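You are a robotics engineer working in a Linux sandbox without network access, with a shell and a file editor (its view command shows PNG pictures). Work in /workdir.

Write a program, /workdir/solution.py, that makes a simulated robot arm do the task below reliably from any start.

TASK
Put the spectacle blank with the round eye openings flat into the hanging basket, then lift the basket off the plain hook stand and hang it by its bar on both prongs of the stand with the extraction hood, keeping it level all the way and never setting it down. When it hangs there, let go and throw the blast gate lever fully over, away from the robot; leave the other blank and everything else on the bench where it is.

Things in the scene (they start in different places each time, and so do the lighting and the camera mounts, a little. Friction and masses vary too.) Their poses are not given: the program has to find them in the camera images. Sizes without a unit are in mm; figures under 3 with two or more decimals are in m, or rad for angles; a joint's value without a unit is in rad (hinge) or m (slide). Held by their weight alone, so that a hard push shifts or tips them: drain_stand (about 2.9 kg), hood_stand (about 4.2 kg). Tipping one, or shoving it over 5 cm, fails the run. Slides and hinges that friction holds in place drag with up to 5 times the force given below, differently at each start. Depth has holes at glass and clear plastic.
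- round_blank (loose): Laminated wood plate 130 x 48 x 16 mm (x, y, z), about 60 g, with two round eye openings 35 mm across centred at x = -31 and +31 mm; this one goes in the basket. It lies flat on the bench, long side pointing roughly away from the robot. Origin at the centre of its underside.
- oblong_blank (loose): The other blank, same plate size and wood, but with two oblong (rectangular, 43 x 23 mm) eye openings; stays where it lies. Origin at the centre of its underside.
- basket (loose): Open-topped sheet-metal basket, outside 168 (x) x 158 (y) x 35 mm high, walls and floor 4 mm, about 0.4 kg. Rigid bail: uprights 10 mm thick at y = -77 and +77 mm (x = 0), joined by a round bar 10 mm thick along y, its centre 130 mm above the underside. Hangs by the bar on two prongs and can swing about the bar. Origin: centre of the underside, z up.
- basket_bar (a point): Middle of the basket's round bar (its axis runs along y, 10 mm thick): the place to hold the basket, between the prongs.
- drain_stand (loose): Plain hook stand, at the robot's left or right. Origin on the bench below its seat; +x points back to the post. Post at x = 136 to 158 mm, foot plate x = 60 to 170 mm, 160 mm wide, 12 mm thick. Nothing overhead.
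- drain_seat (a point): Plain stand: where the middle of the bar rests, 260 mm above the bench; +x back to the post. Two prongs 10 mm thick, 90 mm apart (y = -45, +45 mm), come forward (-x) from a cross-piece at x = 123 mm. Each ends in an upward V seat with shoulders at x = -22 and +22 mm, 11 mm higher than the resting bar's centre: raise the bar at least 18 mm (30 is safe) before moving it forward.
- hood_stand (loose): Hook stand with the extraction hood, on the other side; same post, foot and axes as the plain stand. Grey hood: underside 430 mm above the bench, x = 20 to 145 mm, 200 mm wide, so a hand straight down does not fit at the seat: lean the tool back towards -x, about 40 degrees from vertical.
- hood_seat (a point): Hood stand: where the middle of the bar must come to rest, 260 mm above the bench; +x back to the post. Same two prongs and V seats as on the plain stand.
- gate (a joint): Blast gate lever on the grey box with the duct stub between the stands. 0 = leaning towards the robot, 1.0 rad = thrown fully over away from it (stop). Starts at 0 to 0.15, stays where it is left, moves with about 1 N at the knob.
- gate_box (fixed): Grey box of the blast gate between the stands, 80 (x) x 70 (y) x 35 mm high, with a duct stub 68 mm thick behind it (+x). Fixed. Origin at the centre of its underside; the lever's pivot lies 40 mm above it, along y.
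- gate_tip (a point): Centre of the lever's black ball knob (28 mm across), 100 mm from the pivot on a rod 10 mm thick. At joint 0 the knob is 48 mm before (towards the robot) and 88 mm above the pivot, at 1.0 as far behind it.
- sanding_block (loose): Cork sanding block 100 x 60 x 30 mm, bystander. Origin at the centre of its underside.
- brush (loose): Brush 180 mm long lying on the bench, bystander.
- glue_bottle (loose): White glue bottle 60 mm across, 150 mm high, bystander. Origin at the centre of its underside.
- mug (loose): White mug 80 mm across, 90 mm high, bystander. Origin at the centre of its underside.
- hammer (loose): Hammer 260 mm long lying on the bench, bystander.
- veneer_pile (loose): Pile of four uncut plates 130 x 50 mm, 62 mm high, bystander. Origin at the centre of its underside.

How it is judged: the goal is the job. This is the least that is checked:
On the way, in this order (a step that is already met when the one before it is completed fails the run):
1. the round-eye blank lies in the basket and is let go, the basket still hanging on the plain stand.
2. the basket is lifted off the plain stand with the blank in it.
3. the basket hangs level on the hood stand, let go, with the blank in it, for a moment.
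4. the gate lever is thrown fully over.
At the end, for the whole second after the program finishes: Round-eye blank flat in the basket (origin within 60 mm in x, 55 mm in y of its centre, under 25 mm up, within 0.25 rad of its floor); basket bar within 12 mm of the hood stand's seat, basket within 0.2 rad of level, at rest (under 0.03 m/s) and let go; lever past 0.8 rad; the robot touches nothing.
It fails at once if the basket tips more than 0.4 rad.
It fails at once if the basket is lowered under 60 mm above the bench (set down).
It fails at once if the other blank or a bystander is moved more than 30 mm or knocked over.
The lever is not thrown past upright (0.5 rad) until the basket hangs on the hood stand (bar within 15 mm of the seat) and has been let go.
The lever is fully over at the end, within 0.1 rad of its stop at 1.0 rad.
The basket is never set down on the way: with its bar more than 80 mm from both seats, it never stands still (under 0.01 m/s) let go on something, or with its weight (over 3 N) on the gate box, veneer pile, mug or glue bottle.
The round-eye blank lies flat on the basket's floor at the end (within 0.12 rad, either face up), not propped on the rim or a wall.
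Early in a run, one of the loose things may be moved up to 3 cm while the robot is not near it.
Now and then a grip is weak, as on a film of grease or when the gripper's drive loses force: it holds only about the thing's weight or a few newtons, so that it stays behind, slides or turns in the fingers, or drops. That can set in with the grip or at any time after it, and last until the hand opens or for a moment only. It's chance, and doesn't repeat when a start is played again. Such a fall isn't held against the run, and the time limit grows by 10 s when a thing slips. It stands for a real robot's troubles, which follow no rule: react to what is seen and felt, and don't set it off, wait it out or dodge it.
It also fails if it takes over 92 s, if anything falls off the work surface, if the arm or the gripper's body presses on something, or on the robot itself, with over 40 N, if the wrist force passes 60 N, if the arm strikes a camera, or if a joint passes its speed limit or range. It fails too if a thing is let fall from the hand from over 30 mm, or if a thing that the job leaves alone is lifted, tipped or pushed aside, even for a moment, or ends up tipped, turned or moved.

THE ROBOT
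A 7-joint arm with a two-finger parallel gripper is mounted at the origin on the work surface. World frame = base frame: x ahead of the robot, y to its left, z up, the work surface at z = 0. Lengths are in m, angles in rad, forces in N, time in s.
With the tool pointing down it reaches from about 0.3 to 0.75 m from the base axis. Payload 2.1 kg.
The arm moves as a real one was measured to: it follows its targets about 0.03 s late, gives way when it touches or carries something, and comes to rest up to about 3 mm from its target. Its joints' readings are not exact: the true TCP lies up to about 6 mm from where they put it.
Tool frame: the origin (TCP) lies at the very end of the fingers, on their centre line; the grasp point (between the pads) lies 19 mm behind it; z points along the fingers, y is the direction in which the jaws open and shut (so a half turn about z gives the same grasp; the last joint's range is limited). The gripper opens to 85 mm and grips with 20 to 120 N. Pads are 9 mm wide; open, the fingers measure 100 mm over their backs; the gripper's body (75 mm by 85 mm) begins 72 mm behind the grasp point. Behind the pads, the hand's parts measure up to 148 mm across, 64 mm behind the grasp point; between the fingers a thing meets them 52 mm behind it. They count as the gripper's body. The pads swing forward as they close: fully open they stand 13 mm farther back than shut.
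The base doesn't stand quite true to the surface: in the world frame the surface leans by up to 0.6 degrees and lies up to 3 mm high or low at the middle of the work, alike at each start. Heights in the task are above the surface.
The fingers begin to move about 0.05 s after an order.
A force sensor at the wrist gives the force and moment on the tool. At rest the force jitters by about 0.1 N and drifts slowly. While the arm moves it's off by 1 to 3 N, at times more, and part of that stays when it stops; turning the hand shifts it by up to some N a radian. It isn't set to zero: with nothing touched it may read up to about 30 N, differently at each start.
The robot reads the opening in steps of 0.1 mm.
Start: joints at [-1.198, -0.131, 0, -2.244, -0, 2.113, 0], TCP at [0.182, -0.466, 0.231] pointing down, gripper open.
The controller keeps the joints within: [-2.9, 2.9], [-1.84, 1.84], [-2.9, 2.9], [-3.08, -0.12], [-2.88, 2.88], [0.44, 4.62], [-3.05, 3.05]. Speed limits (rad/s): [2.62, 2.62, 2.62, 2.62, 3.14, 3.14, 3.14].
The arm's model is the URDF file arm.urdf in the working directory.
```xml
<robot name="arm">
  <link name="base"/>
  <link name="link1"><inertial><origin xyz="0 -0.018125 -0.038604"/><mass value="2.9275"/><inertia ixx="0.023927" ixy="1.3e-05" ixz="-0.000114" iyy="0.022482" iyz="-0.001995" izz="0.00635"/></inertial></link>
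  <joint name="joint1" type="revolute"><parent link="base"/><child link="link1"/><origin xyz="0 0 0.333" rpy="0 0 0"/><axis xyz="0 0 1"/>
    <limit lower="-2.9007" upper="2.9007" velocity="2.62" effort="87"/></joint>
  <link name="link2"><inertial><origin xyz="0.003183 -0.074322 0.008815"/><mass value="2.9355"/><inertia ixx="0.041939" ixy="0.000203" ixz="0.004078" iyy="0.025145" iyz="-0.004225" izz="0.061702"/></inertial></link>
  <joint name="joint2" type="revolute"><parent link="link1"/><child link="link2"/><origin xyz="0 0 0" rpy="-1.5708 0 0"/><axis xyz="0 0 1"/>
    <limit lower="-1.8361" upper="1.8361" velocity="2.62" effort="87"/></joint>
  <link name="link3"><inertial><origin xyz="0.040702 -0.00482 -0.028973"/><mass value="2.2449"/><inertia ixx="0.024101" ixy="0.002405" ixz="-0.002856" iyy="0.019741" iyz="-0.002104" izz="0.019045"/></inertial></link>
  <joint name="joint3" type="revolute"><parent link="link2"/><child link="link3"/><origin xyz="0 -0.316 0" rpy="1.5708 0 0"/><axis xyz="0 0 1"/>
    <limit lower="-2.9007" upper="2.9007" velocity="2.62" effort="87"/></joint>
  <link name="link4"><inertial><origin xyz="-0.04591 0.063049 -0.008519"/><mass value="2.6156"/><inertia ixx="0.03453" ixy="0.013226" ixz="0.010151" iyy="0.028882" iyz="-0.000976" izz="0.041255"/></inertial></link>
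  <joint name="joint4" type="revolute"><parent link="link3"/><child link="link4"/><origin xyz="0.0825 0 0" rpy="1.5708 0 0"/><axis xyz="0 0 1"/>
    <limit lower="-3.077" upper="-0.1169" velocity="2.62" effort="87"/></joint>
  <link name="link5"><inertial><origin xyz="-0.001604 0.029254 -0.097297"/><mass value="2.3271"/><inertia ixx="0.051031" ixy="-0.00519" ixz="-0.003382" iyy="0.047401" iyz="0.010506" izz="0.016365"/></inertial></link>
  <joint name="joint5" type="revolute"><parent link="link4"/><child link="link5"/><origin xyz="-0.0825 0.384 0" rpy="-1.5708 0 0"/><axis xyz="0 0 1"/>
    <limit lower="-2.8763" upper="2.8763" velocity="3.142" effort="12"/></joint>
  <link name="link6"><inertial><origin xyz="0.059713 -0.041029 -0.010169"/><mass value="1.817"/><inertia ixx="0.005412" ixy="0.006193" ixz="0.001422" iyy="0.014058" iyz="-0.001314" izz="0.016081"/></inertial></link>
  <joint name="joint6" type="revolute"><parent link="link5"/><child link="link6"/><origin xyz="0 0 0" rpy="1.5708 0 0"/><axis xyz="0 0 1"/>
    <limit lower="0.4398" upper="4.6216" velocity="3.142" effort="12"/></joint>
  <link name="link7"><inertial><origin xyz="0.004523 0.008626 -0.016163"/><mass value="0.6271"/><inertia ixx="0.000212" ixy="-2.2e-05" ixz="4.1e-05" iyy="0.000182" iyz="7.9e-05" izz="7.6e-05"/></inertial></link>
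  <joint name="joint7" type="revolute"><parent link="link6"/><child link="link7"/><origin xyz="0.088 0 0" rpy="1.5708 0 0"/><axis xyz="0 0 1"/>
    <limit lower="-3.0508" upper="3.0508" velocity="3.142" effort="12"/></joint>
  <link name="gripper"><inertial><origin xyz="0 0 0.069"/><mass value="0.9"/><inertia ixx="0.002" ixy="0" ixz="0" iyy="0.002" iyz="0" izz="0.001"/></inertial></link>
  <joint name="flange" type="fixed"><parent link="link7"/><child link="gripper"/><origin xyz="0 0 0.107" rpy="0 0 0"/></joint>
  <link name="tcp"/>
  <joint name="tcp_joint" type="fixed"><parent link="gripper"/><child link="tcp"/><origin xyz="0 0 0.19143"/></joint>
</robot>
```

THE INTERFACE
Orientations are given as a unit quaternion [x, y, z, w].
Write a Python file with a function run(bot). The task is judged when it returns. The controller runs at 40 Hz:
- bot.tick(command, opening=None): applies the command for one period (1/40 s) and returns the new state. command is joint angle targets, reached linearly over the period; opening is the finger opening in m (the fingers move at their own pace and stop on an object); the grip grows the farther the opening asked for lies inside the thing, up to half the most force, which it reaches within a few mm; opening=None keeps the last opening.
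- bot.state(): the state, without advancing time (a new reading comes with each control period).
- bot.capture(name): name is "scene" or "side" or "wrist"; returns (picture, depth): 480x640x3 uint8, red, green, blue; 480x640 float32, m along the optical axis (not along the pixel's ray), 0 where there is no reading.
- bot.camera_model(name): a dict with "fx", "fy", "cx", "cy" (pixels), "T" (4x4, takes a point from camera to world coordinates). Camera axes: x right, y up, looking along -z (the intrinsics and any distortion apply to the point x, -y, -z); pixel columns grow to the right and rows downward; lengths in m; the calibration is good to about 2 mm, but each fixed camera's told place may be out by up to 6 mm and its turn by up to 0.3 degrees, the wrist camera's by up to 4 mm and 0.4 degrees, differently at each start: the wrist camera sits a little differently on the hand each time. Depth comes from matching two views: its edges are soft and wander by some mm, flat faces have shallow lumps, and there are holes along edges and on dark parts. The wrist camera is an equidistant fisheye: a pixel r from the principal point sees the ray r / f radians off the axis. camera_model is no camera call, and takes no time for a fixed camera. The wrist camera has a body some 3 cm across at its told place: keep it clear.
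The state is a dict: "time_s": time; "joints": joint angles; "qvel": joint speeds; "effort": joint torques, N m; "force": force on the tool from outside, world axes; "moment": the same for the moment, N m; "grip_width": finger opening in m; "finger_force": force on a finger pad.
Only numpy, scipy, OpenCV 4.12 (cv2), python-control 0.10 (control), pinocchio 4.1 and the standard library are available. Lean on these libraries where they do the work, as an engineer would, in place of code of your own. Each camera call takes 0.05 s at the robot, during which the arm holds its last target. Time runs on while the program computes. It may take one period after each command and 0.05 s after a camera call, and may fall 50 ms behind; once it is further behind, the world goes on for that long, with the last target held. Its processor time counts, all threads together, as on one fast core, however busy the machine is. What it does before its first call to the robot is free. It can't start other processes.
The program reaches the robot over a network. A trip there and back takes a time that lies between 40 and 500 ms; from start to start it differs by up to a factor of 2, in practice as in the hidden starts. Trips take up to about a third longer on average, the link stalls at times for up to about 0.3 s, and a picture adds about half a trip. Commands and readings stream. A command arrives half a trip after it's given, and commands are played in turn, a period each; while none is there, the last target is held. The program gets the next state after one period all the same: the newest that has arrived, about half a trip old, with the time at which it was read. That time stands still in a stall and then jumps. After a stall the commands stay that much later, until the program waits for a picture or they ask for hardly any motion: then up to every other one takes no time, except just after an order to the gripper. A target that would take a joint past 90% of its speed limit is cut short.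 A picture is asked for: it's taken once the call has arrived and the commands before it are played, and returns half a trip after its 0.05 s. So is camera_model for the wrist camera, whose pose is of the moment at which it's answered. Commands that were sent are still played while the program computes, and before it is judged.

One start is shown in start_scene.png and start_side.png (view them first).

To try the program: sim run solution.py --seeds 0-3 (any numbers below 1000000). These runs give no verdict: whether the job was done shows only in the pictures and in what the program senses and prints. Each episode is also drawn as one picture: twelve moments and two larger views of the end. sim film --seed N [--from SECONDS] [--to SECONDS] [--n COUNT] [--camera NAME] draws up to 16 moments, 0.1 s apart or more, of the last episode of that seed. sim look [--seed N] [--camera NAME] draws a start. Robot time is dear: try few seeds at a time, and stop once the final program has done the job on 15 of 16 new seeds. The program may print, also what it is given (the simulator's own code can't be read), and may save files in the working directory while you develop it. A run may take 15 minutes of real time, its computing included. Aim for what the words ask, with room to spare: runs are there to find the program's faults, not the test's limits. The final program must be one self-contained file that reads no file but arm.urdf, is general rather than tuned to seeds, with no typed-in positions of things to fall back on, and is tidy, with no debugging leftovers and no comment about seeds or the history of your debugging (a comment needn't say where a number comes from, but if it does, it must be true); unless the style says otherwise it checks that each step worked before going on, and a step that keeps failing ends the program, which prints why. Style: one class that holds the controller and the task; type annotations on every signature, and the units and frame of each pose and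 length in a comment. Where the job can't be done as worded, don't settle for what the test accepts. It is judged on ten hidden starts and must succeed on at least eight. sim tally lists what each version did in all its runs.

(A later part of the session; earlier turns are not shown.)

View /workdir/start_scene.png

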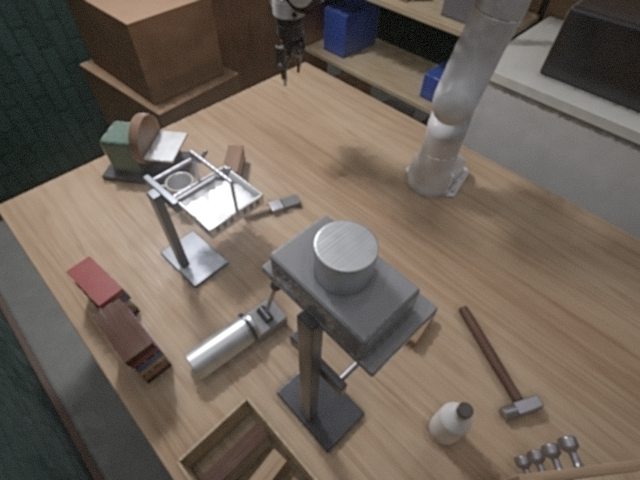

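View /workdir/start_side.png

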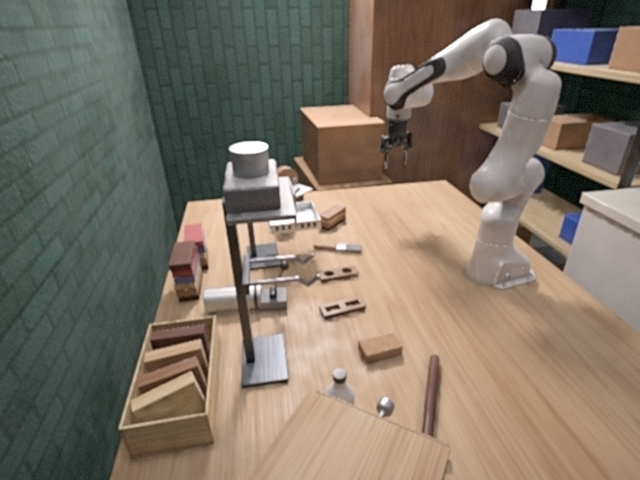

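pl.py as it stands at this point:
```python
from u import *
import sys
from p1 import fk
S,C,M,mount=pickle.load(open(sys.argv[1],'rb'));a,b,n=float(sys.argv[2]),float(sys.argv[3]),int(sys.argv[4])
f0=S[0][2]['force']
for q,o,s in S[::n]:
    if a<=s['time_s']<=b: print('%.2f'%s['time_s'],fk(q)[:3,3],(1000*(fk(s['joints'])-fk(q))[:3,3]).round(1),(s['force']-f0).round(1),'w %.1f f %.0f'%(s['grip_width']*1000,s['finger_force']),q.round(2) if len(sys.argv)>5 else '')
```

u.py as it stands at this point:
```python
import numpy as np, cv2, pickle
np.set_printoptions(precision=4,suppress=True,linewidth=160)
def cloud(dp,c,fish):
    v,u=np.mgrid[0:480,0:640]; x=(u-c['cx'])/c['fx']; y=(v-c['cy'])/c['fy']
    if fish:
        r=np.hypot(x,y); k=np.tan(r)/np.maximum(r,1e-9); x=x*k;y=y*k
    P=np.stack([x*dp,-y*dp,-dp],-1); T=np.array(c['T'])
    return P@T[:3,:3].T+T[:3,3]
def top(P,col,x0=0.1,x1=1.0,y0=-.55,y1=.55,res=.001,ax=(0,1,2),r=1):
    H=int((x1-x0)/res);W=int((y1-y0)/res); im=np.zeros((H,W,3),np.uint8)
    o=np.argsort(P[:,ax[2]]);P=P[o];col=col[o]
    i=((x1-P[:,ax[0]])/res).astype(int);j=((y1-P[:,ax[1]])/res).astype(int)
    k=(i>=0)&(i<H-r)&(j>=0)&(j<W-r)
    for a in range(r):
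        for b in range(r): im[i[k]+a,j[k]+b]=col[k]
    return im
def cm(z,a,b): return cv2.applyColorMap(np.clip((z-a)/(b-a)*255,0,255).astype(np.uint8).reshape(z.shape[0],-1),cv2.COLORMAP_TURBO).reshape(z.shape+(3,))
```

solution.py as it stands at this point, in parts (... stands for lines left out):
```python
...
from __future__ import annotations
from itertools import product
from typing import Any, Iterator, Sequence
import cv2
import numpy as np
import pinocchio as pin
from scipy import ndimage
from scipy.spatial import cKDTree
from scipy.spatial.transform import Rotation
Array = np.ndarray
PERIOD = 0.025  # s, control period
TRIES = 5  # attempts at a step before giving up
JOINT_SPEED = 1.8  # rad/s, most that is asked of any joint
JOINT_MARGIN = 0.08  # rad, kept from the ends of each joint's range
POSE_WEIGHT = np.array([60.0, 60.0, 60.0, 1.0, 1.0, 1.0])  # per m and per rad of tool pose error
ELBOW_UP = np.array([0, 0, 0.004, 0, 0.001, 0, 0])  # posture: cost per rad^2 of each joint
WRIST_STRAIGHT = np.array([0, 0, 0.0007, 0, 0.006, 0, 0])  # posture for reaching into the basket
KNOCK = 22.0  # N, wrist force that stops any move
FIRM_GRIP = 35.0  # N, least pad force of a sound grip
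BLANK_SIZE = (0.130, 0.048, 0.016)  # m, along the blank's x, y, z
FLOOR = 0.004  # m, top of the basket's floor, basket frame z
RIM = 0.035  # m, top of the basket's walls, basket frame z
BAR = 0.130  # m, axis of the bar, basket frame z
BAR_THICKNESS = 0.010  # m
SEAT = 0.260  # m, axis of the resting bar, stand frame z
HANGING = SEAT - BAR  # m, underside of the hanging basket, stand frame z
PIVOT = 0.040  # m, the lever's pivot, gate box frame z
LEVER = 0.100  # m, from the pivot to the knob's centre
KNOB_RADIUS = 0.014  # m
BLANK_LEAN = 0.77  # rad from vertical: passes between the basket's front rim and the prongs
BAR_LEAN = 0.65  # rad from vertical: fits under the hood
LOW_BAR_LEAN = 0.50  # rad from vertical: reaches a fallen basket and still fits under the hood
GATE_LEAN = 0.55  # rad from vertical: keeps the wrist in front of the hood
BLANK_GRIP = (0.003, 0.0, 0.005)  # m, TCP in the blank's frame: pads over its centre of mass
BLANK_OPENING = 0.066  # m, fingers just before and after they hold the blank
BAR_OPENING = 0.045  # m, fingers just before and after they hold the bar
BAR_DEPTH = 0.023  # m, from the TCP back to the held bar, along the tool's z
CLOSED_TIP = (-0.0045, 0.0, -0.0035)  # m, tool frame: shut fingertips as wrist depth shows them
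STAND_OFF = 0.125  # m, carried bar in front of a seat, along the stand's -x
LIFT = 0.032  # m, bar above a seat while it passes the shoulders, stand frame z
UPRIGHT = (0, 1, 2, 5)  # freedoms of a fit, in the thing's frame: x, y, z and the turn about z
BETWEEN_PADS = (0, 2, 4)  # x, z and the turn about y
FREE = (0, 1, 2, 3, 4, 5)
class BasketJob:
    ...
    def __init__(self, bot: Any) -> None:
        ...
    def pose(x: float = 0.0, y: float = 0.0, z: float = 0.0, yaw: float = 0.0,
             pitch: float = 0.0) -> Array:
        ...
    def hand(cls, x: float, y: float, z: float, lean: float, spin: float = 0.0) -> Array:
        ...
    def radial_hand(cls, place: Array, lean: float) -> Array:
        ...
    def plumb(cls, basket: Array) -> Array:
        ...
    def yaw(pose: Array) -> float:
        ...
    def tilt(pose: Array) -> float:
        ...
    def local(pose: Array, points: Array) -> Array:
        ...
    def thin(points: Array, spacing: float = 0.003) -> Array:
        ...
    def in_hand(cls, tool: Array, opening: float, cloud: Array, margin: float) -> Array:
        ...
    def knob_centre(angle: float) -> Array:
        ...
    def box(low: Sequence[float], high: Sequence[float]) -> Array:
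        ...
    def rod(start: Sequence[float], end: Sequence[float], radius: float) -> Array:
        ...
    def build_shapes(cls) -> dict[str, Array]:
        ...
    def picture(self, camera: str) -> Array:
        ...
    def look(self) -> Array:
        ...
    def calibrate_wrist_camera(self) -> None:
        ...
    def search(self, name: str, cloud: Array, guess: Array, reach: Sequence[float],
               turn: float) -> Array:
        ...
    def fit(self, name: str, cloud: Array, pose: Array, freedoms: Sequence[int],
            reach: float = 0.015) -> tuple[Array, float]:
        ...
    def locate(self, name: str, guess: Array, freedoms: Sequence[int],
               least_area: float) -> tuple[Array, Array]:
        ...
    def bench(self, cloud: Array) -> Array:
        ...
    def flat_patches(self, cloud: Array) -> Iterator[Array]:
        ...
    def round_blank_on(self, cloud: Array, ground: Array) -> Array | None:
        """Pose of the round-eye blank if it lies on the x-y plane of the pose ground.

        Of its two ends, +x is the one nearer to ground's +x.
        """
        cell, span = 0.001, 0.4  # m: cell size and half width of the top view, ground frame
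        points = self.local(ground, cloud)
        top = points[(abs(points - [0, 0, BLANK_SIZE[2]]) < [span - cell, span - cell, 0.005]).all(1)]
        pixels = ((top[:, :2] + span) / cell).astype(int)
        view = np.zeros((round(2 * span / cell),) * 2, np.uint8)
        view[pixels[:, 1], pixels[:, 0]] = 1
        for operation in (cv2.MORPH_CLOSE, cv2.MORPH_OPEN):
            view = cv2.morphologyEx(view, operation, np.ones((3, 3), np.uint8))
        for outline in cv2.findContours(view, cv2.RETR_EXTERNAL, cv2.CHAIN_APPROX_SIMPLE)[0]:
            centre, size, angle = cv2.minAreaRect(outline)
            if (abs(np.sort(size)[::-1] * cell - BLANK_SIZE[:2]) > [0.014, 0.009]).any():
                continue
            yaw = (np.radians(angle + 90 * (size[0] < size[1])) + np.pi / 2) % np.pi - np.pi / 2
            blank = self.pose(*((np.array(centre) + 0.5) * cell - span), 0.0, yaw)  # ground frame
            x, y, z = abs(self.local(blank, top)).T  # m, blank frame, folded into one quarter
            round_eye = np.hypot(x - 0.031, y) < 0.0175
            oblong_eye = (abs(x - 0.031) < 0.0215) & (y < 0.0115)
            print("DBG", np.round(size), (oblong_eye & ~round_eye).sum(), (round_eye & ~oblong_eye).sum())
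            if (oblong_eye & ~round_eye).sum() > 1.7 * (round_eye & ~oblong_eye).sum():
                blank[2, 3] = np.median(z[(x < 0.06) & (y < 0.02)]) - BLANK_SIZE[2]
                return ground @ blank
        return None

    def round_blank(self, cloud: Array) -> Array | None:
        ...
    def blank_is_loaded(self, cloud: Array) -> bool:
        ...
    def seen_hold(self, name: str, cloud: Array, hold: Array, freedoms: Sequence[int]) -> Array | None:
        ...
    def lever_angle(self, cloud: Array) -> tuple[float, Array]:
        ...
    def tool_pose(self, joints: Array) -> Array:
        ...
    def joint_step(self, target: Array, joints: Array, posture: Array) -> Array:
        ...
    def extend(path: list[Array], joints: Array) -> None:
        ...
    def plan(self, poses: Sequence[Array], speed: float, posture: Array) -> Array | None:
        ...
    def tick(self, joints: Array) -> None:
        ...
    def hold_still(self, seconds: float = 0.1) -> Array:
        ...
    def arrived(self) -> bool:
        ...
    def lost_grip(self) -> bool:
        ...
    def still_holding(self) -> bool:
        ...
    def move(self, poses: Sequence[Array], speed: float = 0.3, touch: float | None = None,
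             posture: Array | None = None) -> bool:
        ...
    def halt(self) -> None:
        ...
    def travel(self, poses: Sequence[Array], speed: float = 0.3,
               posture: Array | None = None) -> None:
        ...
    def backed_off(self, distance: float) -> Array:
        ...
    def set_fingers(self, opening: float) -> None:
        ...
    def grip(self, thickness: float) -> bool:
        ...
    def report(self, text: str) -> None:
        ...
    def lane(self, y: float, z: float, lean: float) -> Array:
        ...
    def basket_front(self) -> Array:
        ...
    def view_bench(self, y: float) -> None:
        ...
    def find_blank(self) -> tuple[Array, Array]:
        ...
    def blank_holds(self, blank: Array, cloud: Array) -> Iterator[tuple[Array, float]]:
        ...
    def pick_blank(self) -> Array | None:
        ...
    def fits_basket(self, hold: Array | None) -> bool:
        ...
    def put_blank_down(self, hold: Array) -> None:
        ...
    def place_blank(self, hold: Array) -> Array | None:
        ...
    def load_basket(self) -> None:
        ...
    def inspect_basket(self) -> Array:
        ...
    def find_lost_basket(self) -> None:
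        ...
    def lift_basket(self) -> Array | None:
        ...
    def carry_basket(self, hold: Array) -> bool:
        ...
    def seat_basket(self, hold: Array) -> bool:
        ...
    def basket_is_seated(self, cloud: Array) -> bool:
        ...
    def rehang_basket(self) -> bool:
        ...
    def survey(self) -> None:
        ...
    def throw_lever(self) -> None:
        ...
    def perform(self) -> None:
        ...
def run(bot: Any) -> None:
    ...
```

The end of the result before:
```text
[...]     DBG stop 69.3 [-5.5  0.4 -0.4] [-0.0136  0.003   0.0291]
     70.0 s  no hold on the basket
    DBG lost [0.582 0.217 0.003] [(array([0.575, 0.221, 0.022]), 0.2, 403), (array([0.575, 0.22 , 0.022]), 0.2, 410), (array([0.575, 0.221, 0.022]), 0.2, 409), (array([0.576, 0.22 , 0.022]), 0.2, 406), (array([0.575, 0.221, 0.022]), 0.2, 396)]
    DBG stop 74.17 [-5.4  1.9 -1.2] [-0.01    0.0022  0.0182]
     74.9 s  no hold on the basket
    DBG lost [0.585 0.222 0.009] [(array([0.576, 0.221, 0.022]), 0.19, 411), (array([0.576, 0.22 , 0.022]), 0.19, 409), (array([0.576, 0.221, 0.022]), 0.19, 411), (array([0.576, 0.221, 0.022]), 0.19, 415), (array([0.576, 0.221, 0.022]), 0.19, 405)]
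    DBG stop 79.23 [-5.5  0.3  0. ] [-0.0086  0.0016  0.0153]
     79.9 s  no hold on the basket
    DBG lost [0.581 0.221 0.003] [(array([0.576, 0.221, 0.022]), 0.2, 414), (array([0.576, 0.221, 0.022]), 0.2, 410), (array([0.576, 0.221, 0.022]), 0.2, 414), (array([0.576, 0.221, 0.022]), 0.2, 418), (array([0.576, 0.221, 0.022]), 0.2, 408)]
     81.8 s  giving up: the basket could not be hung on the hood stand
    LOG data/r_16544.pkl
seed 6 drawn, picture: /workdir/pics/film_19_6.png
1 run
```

```bash
cd /workdir; cp data/r_41277.pkl data/dropb5.pkl; cp data/r_16544.pkl data/dropb6.pkl; sim film --seed 5 --from 52 --to 58.5 --n 4 --camera side;  sim film --seed 6 --from 60 --to 64.4 --n 4 --camera side
```

```text
picture: /workdir/pics/part_2_5.png
picture: /workdir/pics/part_3_6.png
```

View /workdir/pics/part_2_5.png

View /workdir/pics/part_3_6.png

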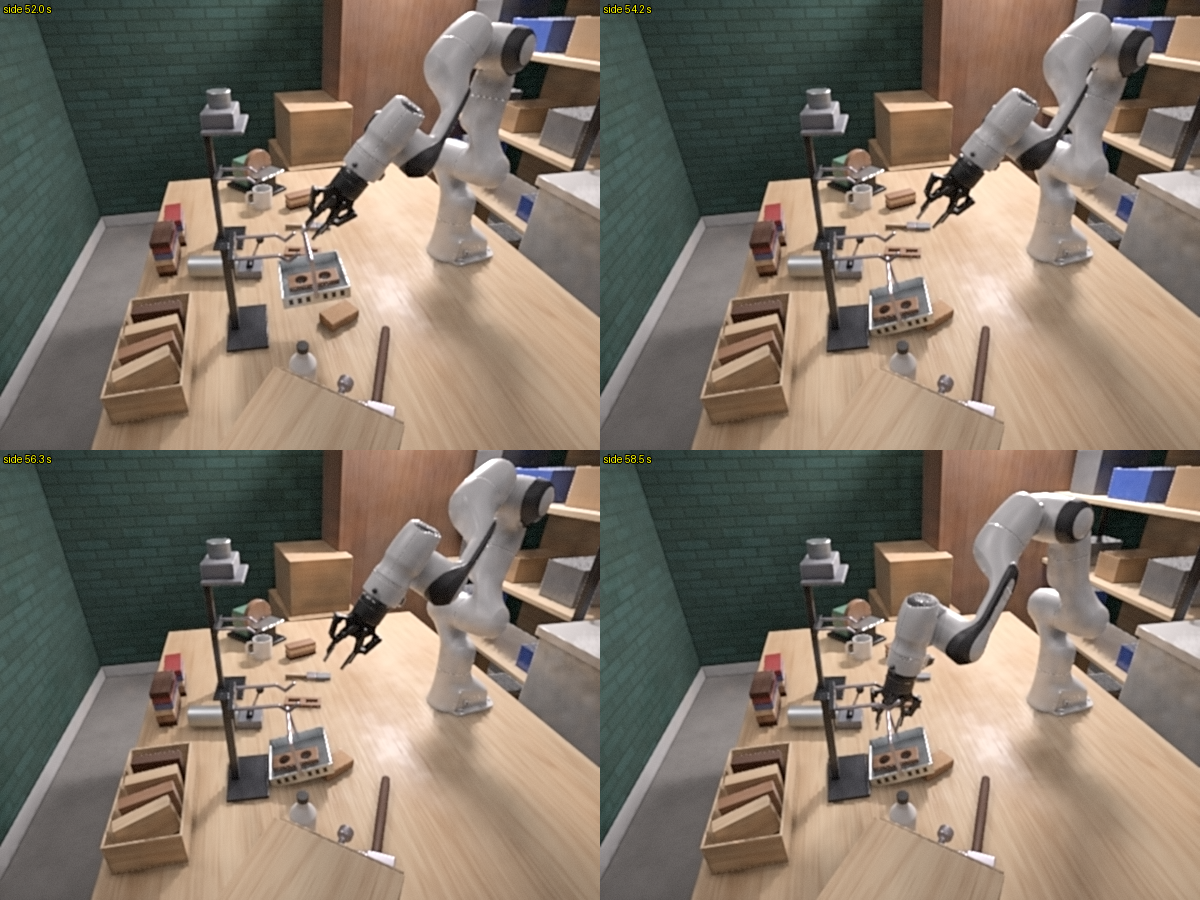

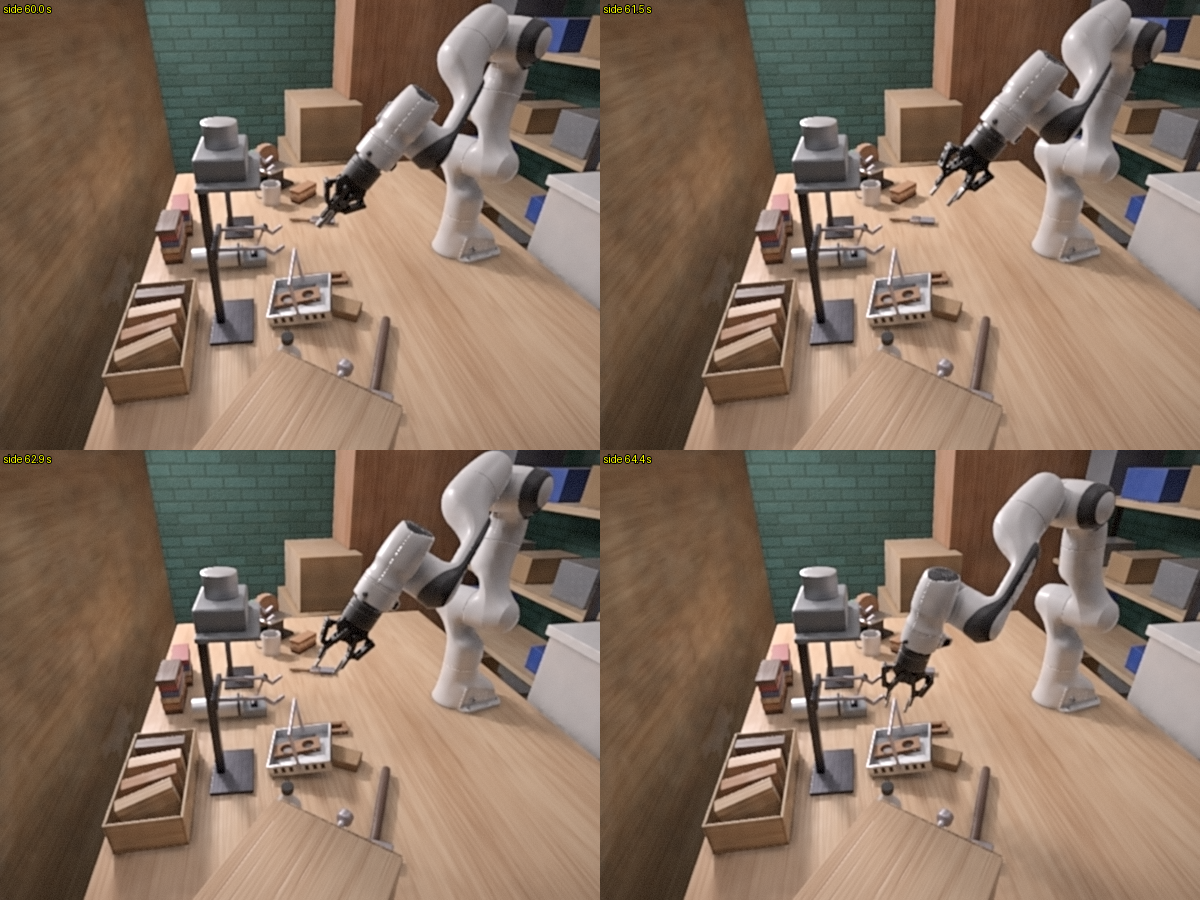

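```bash
cd /workdir; python3 pl.py data/dropb6.pkl 20 62 50 q | cut -c1-33,75-; cat > t7.py <<'E'
from u import *
import sys,glob,io,contextlib
src=open('solution.py').read()
for band,sh in [(0.005,0),(0.002,0),(0.002,0.001),(0.003,0.0015)]:
    s=src.replace("            x, y, z = abs(self.local(blank, top)).T","            x, y, z = abs(self.local(blank, top)).T;zz=np.median(z[(x<.06)&(y<.02)]);k=abs(z-zz)<%f;x,y,z=x[k],y[k],z[k]"%band)
    s=s.replace('print("DBG", np.round(size), (oblong_eye & ~round_eye).sum(), (round_eye & ~oblong_eye).sum())','r=np.hypot(x-.031,y);A=((abs(x-.031)<.0215-%f)&(y<.0115-%f)&(r>.0175+%f)).sum();B=((r<.0175-%f)&(y>.0115+%f)).sum();RES.append(round(A/(B+1),2))'%((sh,)*5))
    G={'RES':[],'__name__':'x'};exec(s,G)
    for f in ['data/drop5.pkl','data/dropb6.pkl','data/r_66490.pkl']:
        S,C,M,mount=pickle.load(open(f,'rb'))
        class Fake:
            i=0
            def state(s): return C[s.i][3]
            def capture(s,n): return C[s.i][1:3]
            def camera_model(s,n): return M[n][0]
        b=Fake();J=G['BasketJob'](b);b.i=2;J.picture('wrist');J.mount=mount;J.hub=J.pose(.499);J.basket=J.pose(.6356,-.2536,.1345,-.034,.045)
        for b.i in range(3,min(15,len(C))): J.round_blank(J.look())
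    print(band,sh,np.sort(G['RES']).round(2).tolist())
E
OMP_NUM_THREADS=1 python3 t7.py
```

```text
20.40 [ 0.5418 -0.2557  0.3338] [ 0 [-0.44 -0.28 -0.07 -2.38  0.54  2.63  0.7 ]
22.15 [ 0.5171 -0.2551  0.3143] [ 0 [-0.51 -0.26 -0.04 -2.32  0.43  2.45  0.48]
23.61 [ 0.4449 -0.2557  0.26  ] [ 0 [-0.52 -0.12  0.   -2.15 -0.    2.04 -0.  ]
25.11 [ 0.4599 -0.1828  0.26  ] [9 f 0 [-0.38 -0.23  0.   -2.29 -0.    2.13  0.  ]
26.63 [0.496  0.0003 0.26  ] [-0.[-0.   -0.18  0.   -2.22  0.    2.05 -0.  ]
27.88 [0.456 0.2   0.26 ] [ 0.3 -.41 -0.16  0.   -2.2   0.    2.04 -0.  ]
29.34 [ 0.4447 -0.0637  0.26  ] [ 0 [-0.15 -0.35 -0.   -2.4   0.02  2.1  -0.04]
30.60 [ 0.432 -0.32   0.26 ] [ 1.[-0.64 -0.04 -0.   -2.07 -0.    2.02  0.  ]
32.07 [ 0.4629 -0.2496  0.2744] [ 0 [ 0.13 -0.59 -0.76 -2.76  0.06  2.95 -0.67]
33.32 [ 0.5576 -0.2527  0.247 ] [ 0 [ 0.25 -0.12 -0.71 -2.34  0.25  2.69 -0.66]
34.57 [ 0.5823 -0.2533  0.1888] [ 0 [-1.46  0.14  1.03 -2.31  0.2   2.81 -0.63]
35.83 [ 0.5827 -0.2534  0.1655] [ 0 [-1.42  0.2   0.97 -2.33  0.1   2.88 -0.57]
37.08 [ 0.5827 -0.2534  0.1904] [3 f 63 [-1.6   0.17  1.15 -2.31  0.12  2.82 -0.57]
38.33 [ 0.4648 -0.2468  0.2691] [3 f 63 [-2.82  0.7   2.11 -2.74 -0.47  2.92 -0.32]
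39.83 [ 0.4643 -0.2461  0.2741] [ 63 [-2.82  0.72  2.1  -2.75 -0.49  2.93 -0.31]
41.08 [ 0.5617 -0.2516  0.1911] [ 63 [-2.02  0.44  1.49 -2.58 -0.04  3.3  -0.62]
42.32 [ 0.6316 -0.254   0.1928] [ 63 [-1.58  0.43  1.15 -2.38 -0.02  3.26 -0.56]
43.59 [ 0.6332 -0.2543  0.1564] [ 63 [-1.44  0.49  1.   -2.37 -0.03  3.33 -0.58]
45.01 [ 0.6334 -0.2543  0.1474] [ 28 [-1.41  0.5   0.97 -2.37 -0.03  3.35 -0.59]
46.26 [ 0.5351 -0.25    0.2468] [ 0 [-2.49  0.46  1.94 -2.63 -0.06  3.14 -0.57]
47.51 [ 0.5391 -0.25    0.29  ] [ 0 [-2.63  0.47  2.1  -2.54 -0.26  2.94  0.38]
48.76 [ 0.5436 -0.2502  0.3401] [9 f 0 [-2.33  0.87  1.96 -2.33 -0.89  2.46  1.66]
50.35 [ 0.6056 -0.2504  0.2984] [9 f 0 [-2.11  0.56  1.71 -2.25 -0.62  2.71  1.55]
51.60 [ 0.6266 -0.2519  0.2737] [ 0 [-1.92  0.19  1.52 -2.24  0.22  2.83  0.95]
52.85 [ 0.6388 -0.2522  0.2582] [ 0 [-0.41  0.07  0.02 -2.18  0.67  2.8   0.64]
54.10 [ 0.6433 -0.2524  0.2522] [59 [-0.42  0.09  0.03 -2.17  0.68  2.81  0.63]
55.34 [ 0.641  -0.2523  0.2844] [59 [-0.41  0.04  0.01 -2.16  0.59  2.75  0.72]
56.60 [ 0.5217 -0.167   0.2905] [ f 59 [-0.23 -0.4  -0.1  -2.63  0.45  2.82  0.88]
57.85 [0.5303 0.0576 0.2863] [ -459 [ 0.05 -0.45  0.07 -2.71 -0.2   2.89  1.88]
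59.10 [0.5369 0.2458 0.2827] [-2.[ 0.41 -0.23  0.07 -2.45 -0.69  2.71  2.62]
60.64 [0.5369 0.246  0.2827] [ 0.[ 0.41 -0.23  0.07 -2.45 -0.69  2.71  2.62]
0.005 0 [0.12, 0.15, 0.15, 0.18, 0.18, 0.18, 0.22, 0.22, 0.23, 0.23, 0.24, 0.25, 0.25, 0.28, 0.32, 0.33, 0.39, 0.4, 0.41, 0.41, 0.41, 0.42, 0.42, 0.43, 0.44, 0.45, 0.48, 0.49, 0.49, 0.5, 0.51, 0.52, 0.53, 0.54, 0.56, 0.58, 0.58, 0.61, 0.62, 0.71, 0.77, 1.04, 1.09, 1.18, 1.19, 1.25, 1.37, 1.39, 1.42, 1.76, 1.79, 1.82, 1.82, 1.82, 1.9, 2.0, 2.11, 2.85, 3.11, 3.36, 3.64, 4.75, 6.0, 6.33, 6.44, 7.68, 8.23, 9.04, 9.4, 10.17, 13.2, 17.04]
0.002 0 [0.04, 0.06, 0.08, 0.09, 0.09, 0.1, 0.11, 0.11, 0.11, 0.12, 0.13, 0.13, 0.14, 0.15, 0.15, 0.19, 0.2, 0.21, 0.21, 0.22, 0.23, 0.24, 0.24, 0.25, 0.25, 0.25, 0.26, 0.26, 0.27, 0.3, 0.3, 0.31, 0.31, 0.32, 0.33, 0.33, 0.34, 0.35, 0.36, 0.37, 0.38, 0.4, 0.42, 0.74, 0.76, 1.11, 1.16, 1.24, 1.37, 1.41, 1.43, 1.63, 1.69, 1.89, 2.36, 2.71, 3.01, 3.13, 3.55, 3.84, 4.82, 4.92, 5.77, 7.26, 8.43, 8.71, 9.25, 10.2, 11.1, 11.94, 12.4, 15.11, 16.22, 16.35, 18.58, 37.82]
0.002 0.001 [0.0, 0.0, 0.0, 0.0, 0.0, 0.01, 0.01, 0.01, 0.01, 0.02, 0.03, 0.04, 0.04, 0.04, 0.04, 0.04, 0.04, 0.05, 0.05, 0.07, 0.07, 0.07, 0.08, 0.08, 0.09, 0.12, 0.13, 0.13, 0.14, 0.15, 0.15, 0.15, 0.16, 0.17, 0.17, 0.19, 0.2, 0.21, 0.21, 0.23, 0.24, 0.27, 0.34, 0.65, 0.65, 1.08, 1.11, 1.19, 1.29, 1.41, 1.41, 1.5, 1.68, 2.59, 3.0, 3.49, 4.22, 4.66, 4.75, 5.55, 6.18, 7.61, 16.33, 17.62, 20.38, 23.14, 32.6, 52.0, 67.67, 95.0, 96.4, 134.0, 146.0, 189.0, 213.5, 340.0]
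0.003 0.0015 [0.0, 0.0, 0.0, 0.0, 0.0, 0.01, 0.01, 0.01, 0.01, 0.01, 0.01, 0.01, 0.02, 0.02, 0.02, 0.02, 0.02, 0.02, 0.03, 0.04, 0.04, 0.05, 0.07, 0.08, 0.09, 0.1, 0.12, 0.13, 0.13, 0.14, 0.16, 0.17, 0.19, 0.21, 0.22, 0.23, 0.23, 0.24, 0.24, 0.26, 0.56, 0.58, 0.91, 1.0, 1.03, 1.28, 1.34, 1.41, 1.47, 1.57, 1.57, 1.86, 2.24, 3.27, 4.71, 5.68, 7.71, 17.17, 24.5, 28.6, 30.67, 32.0, 52.8, 67.5, 83.0, 129.0, 130.5, 169.0, 198.0, 273.0, 312.0, 344.0]
```

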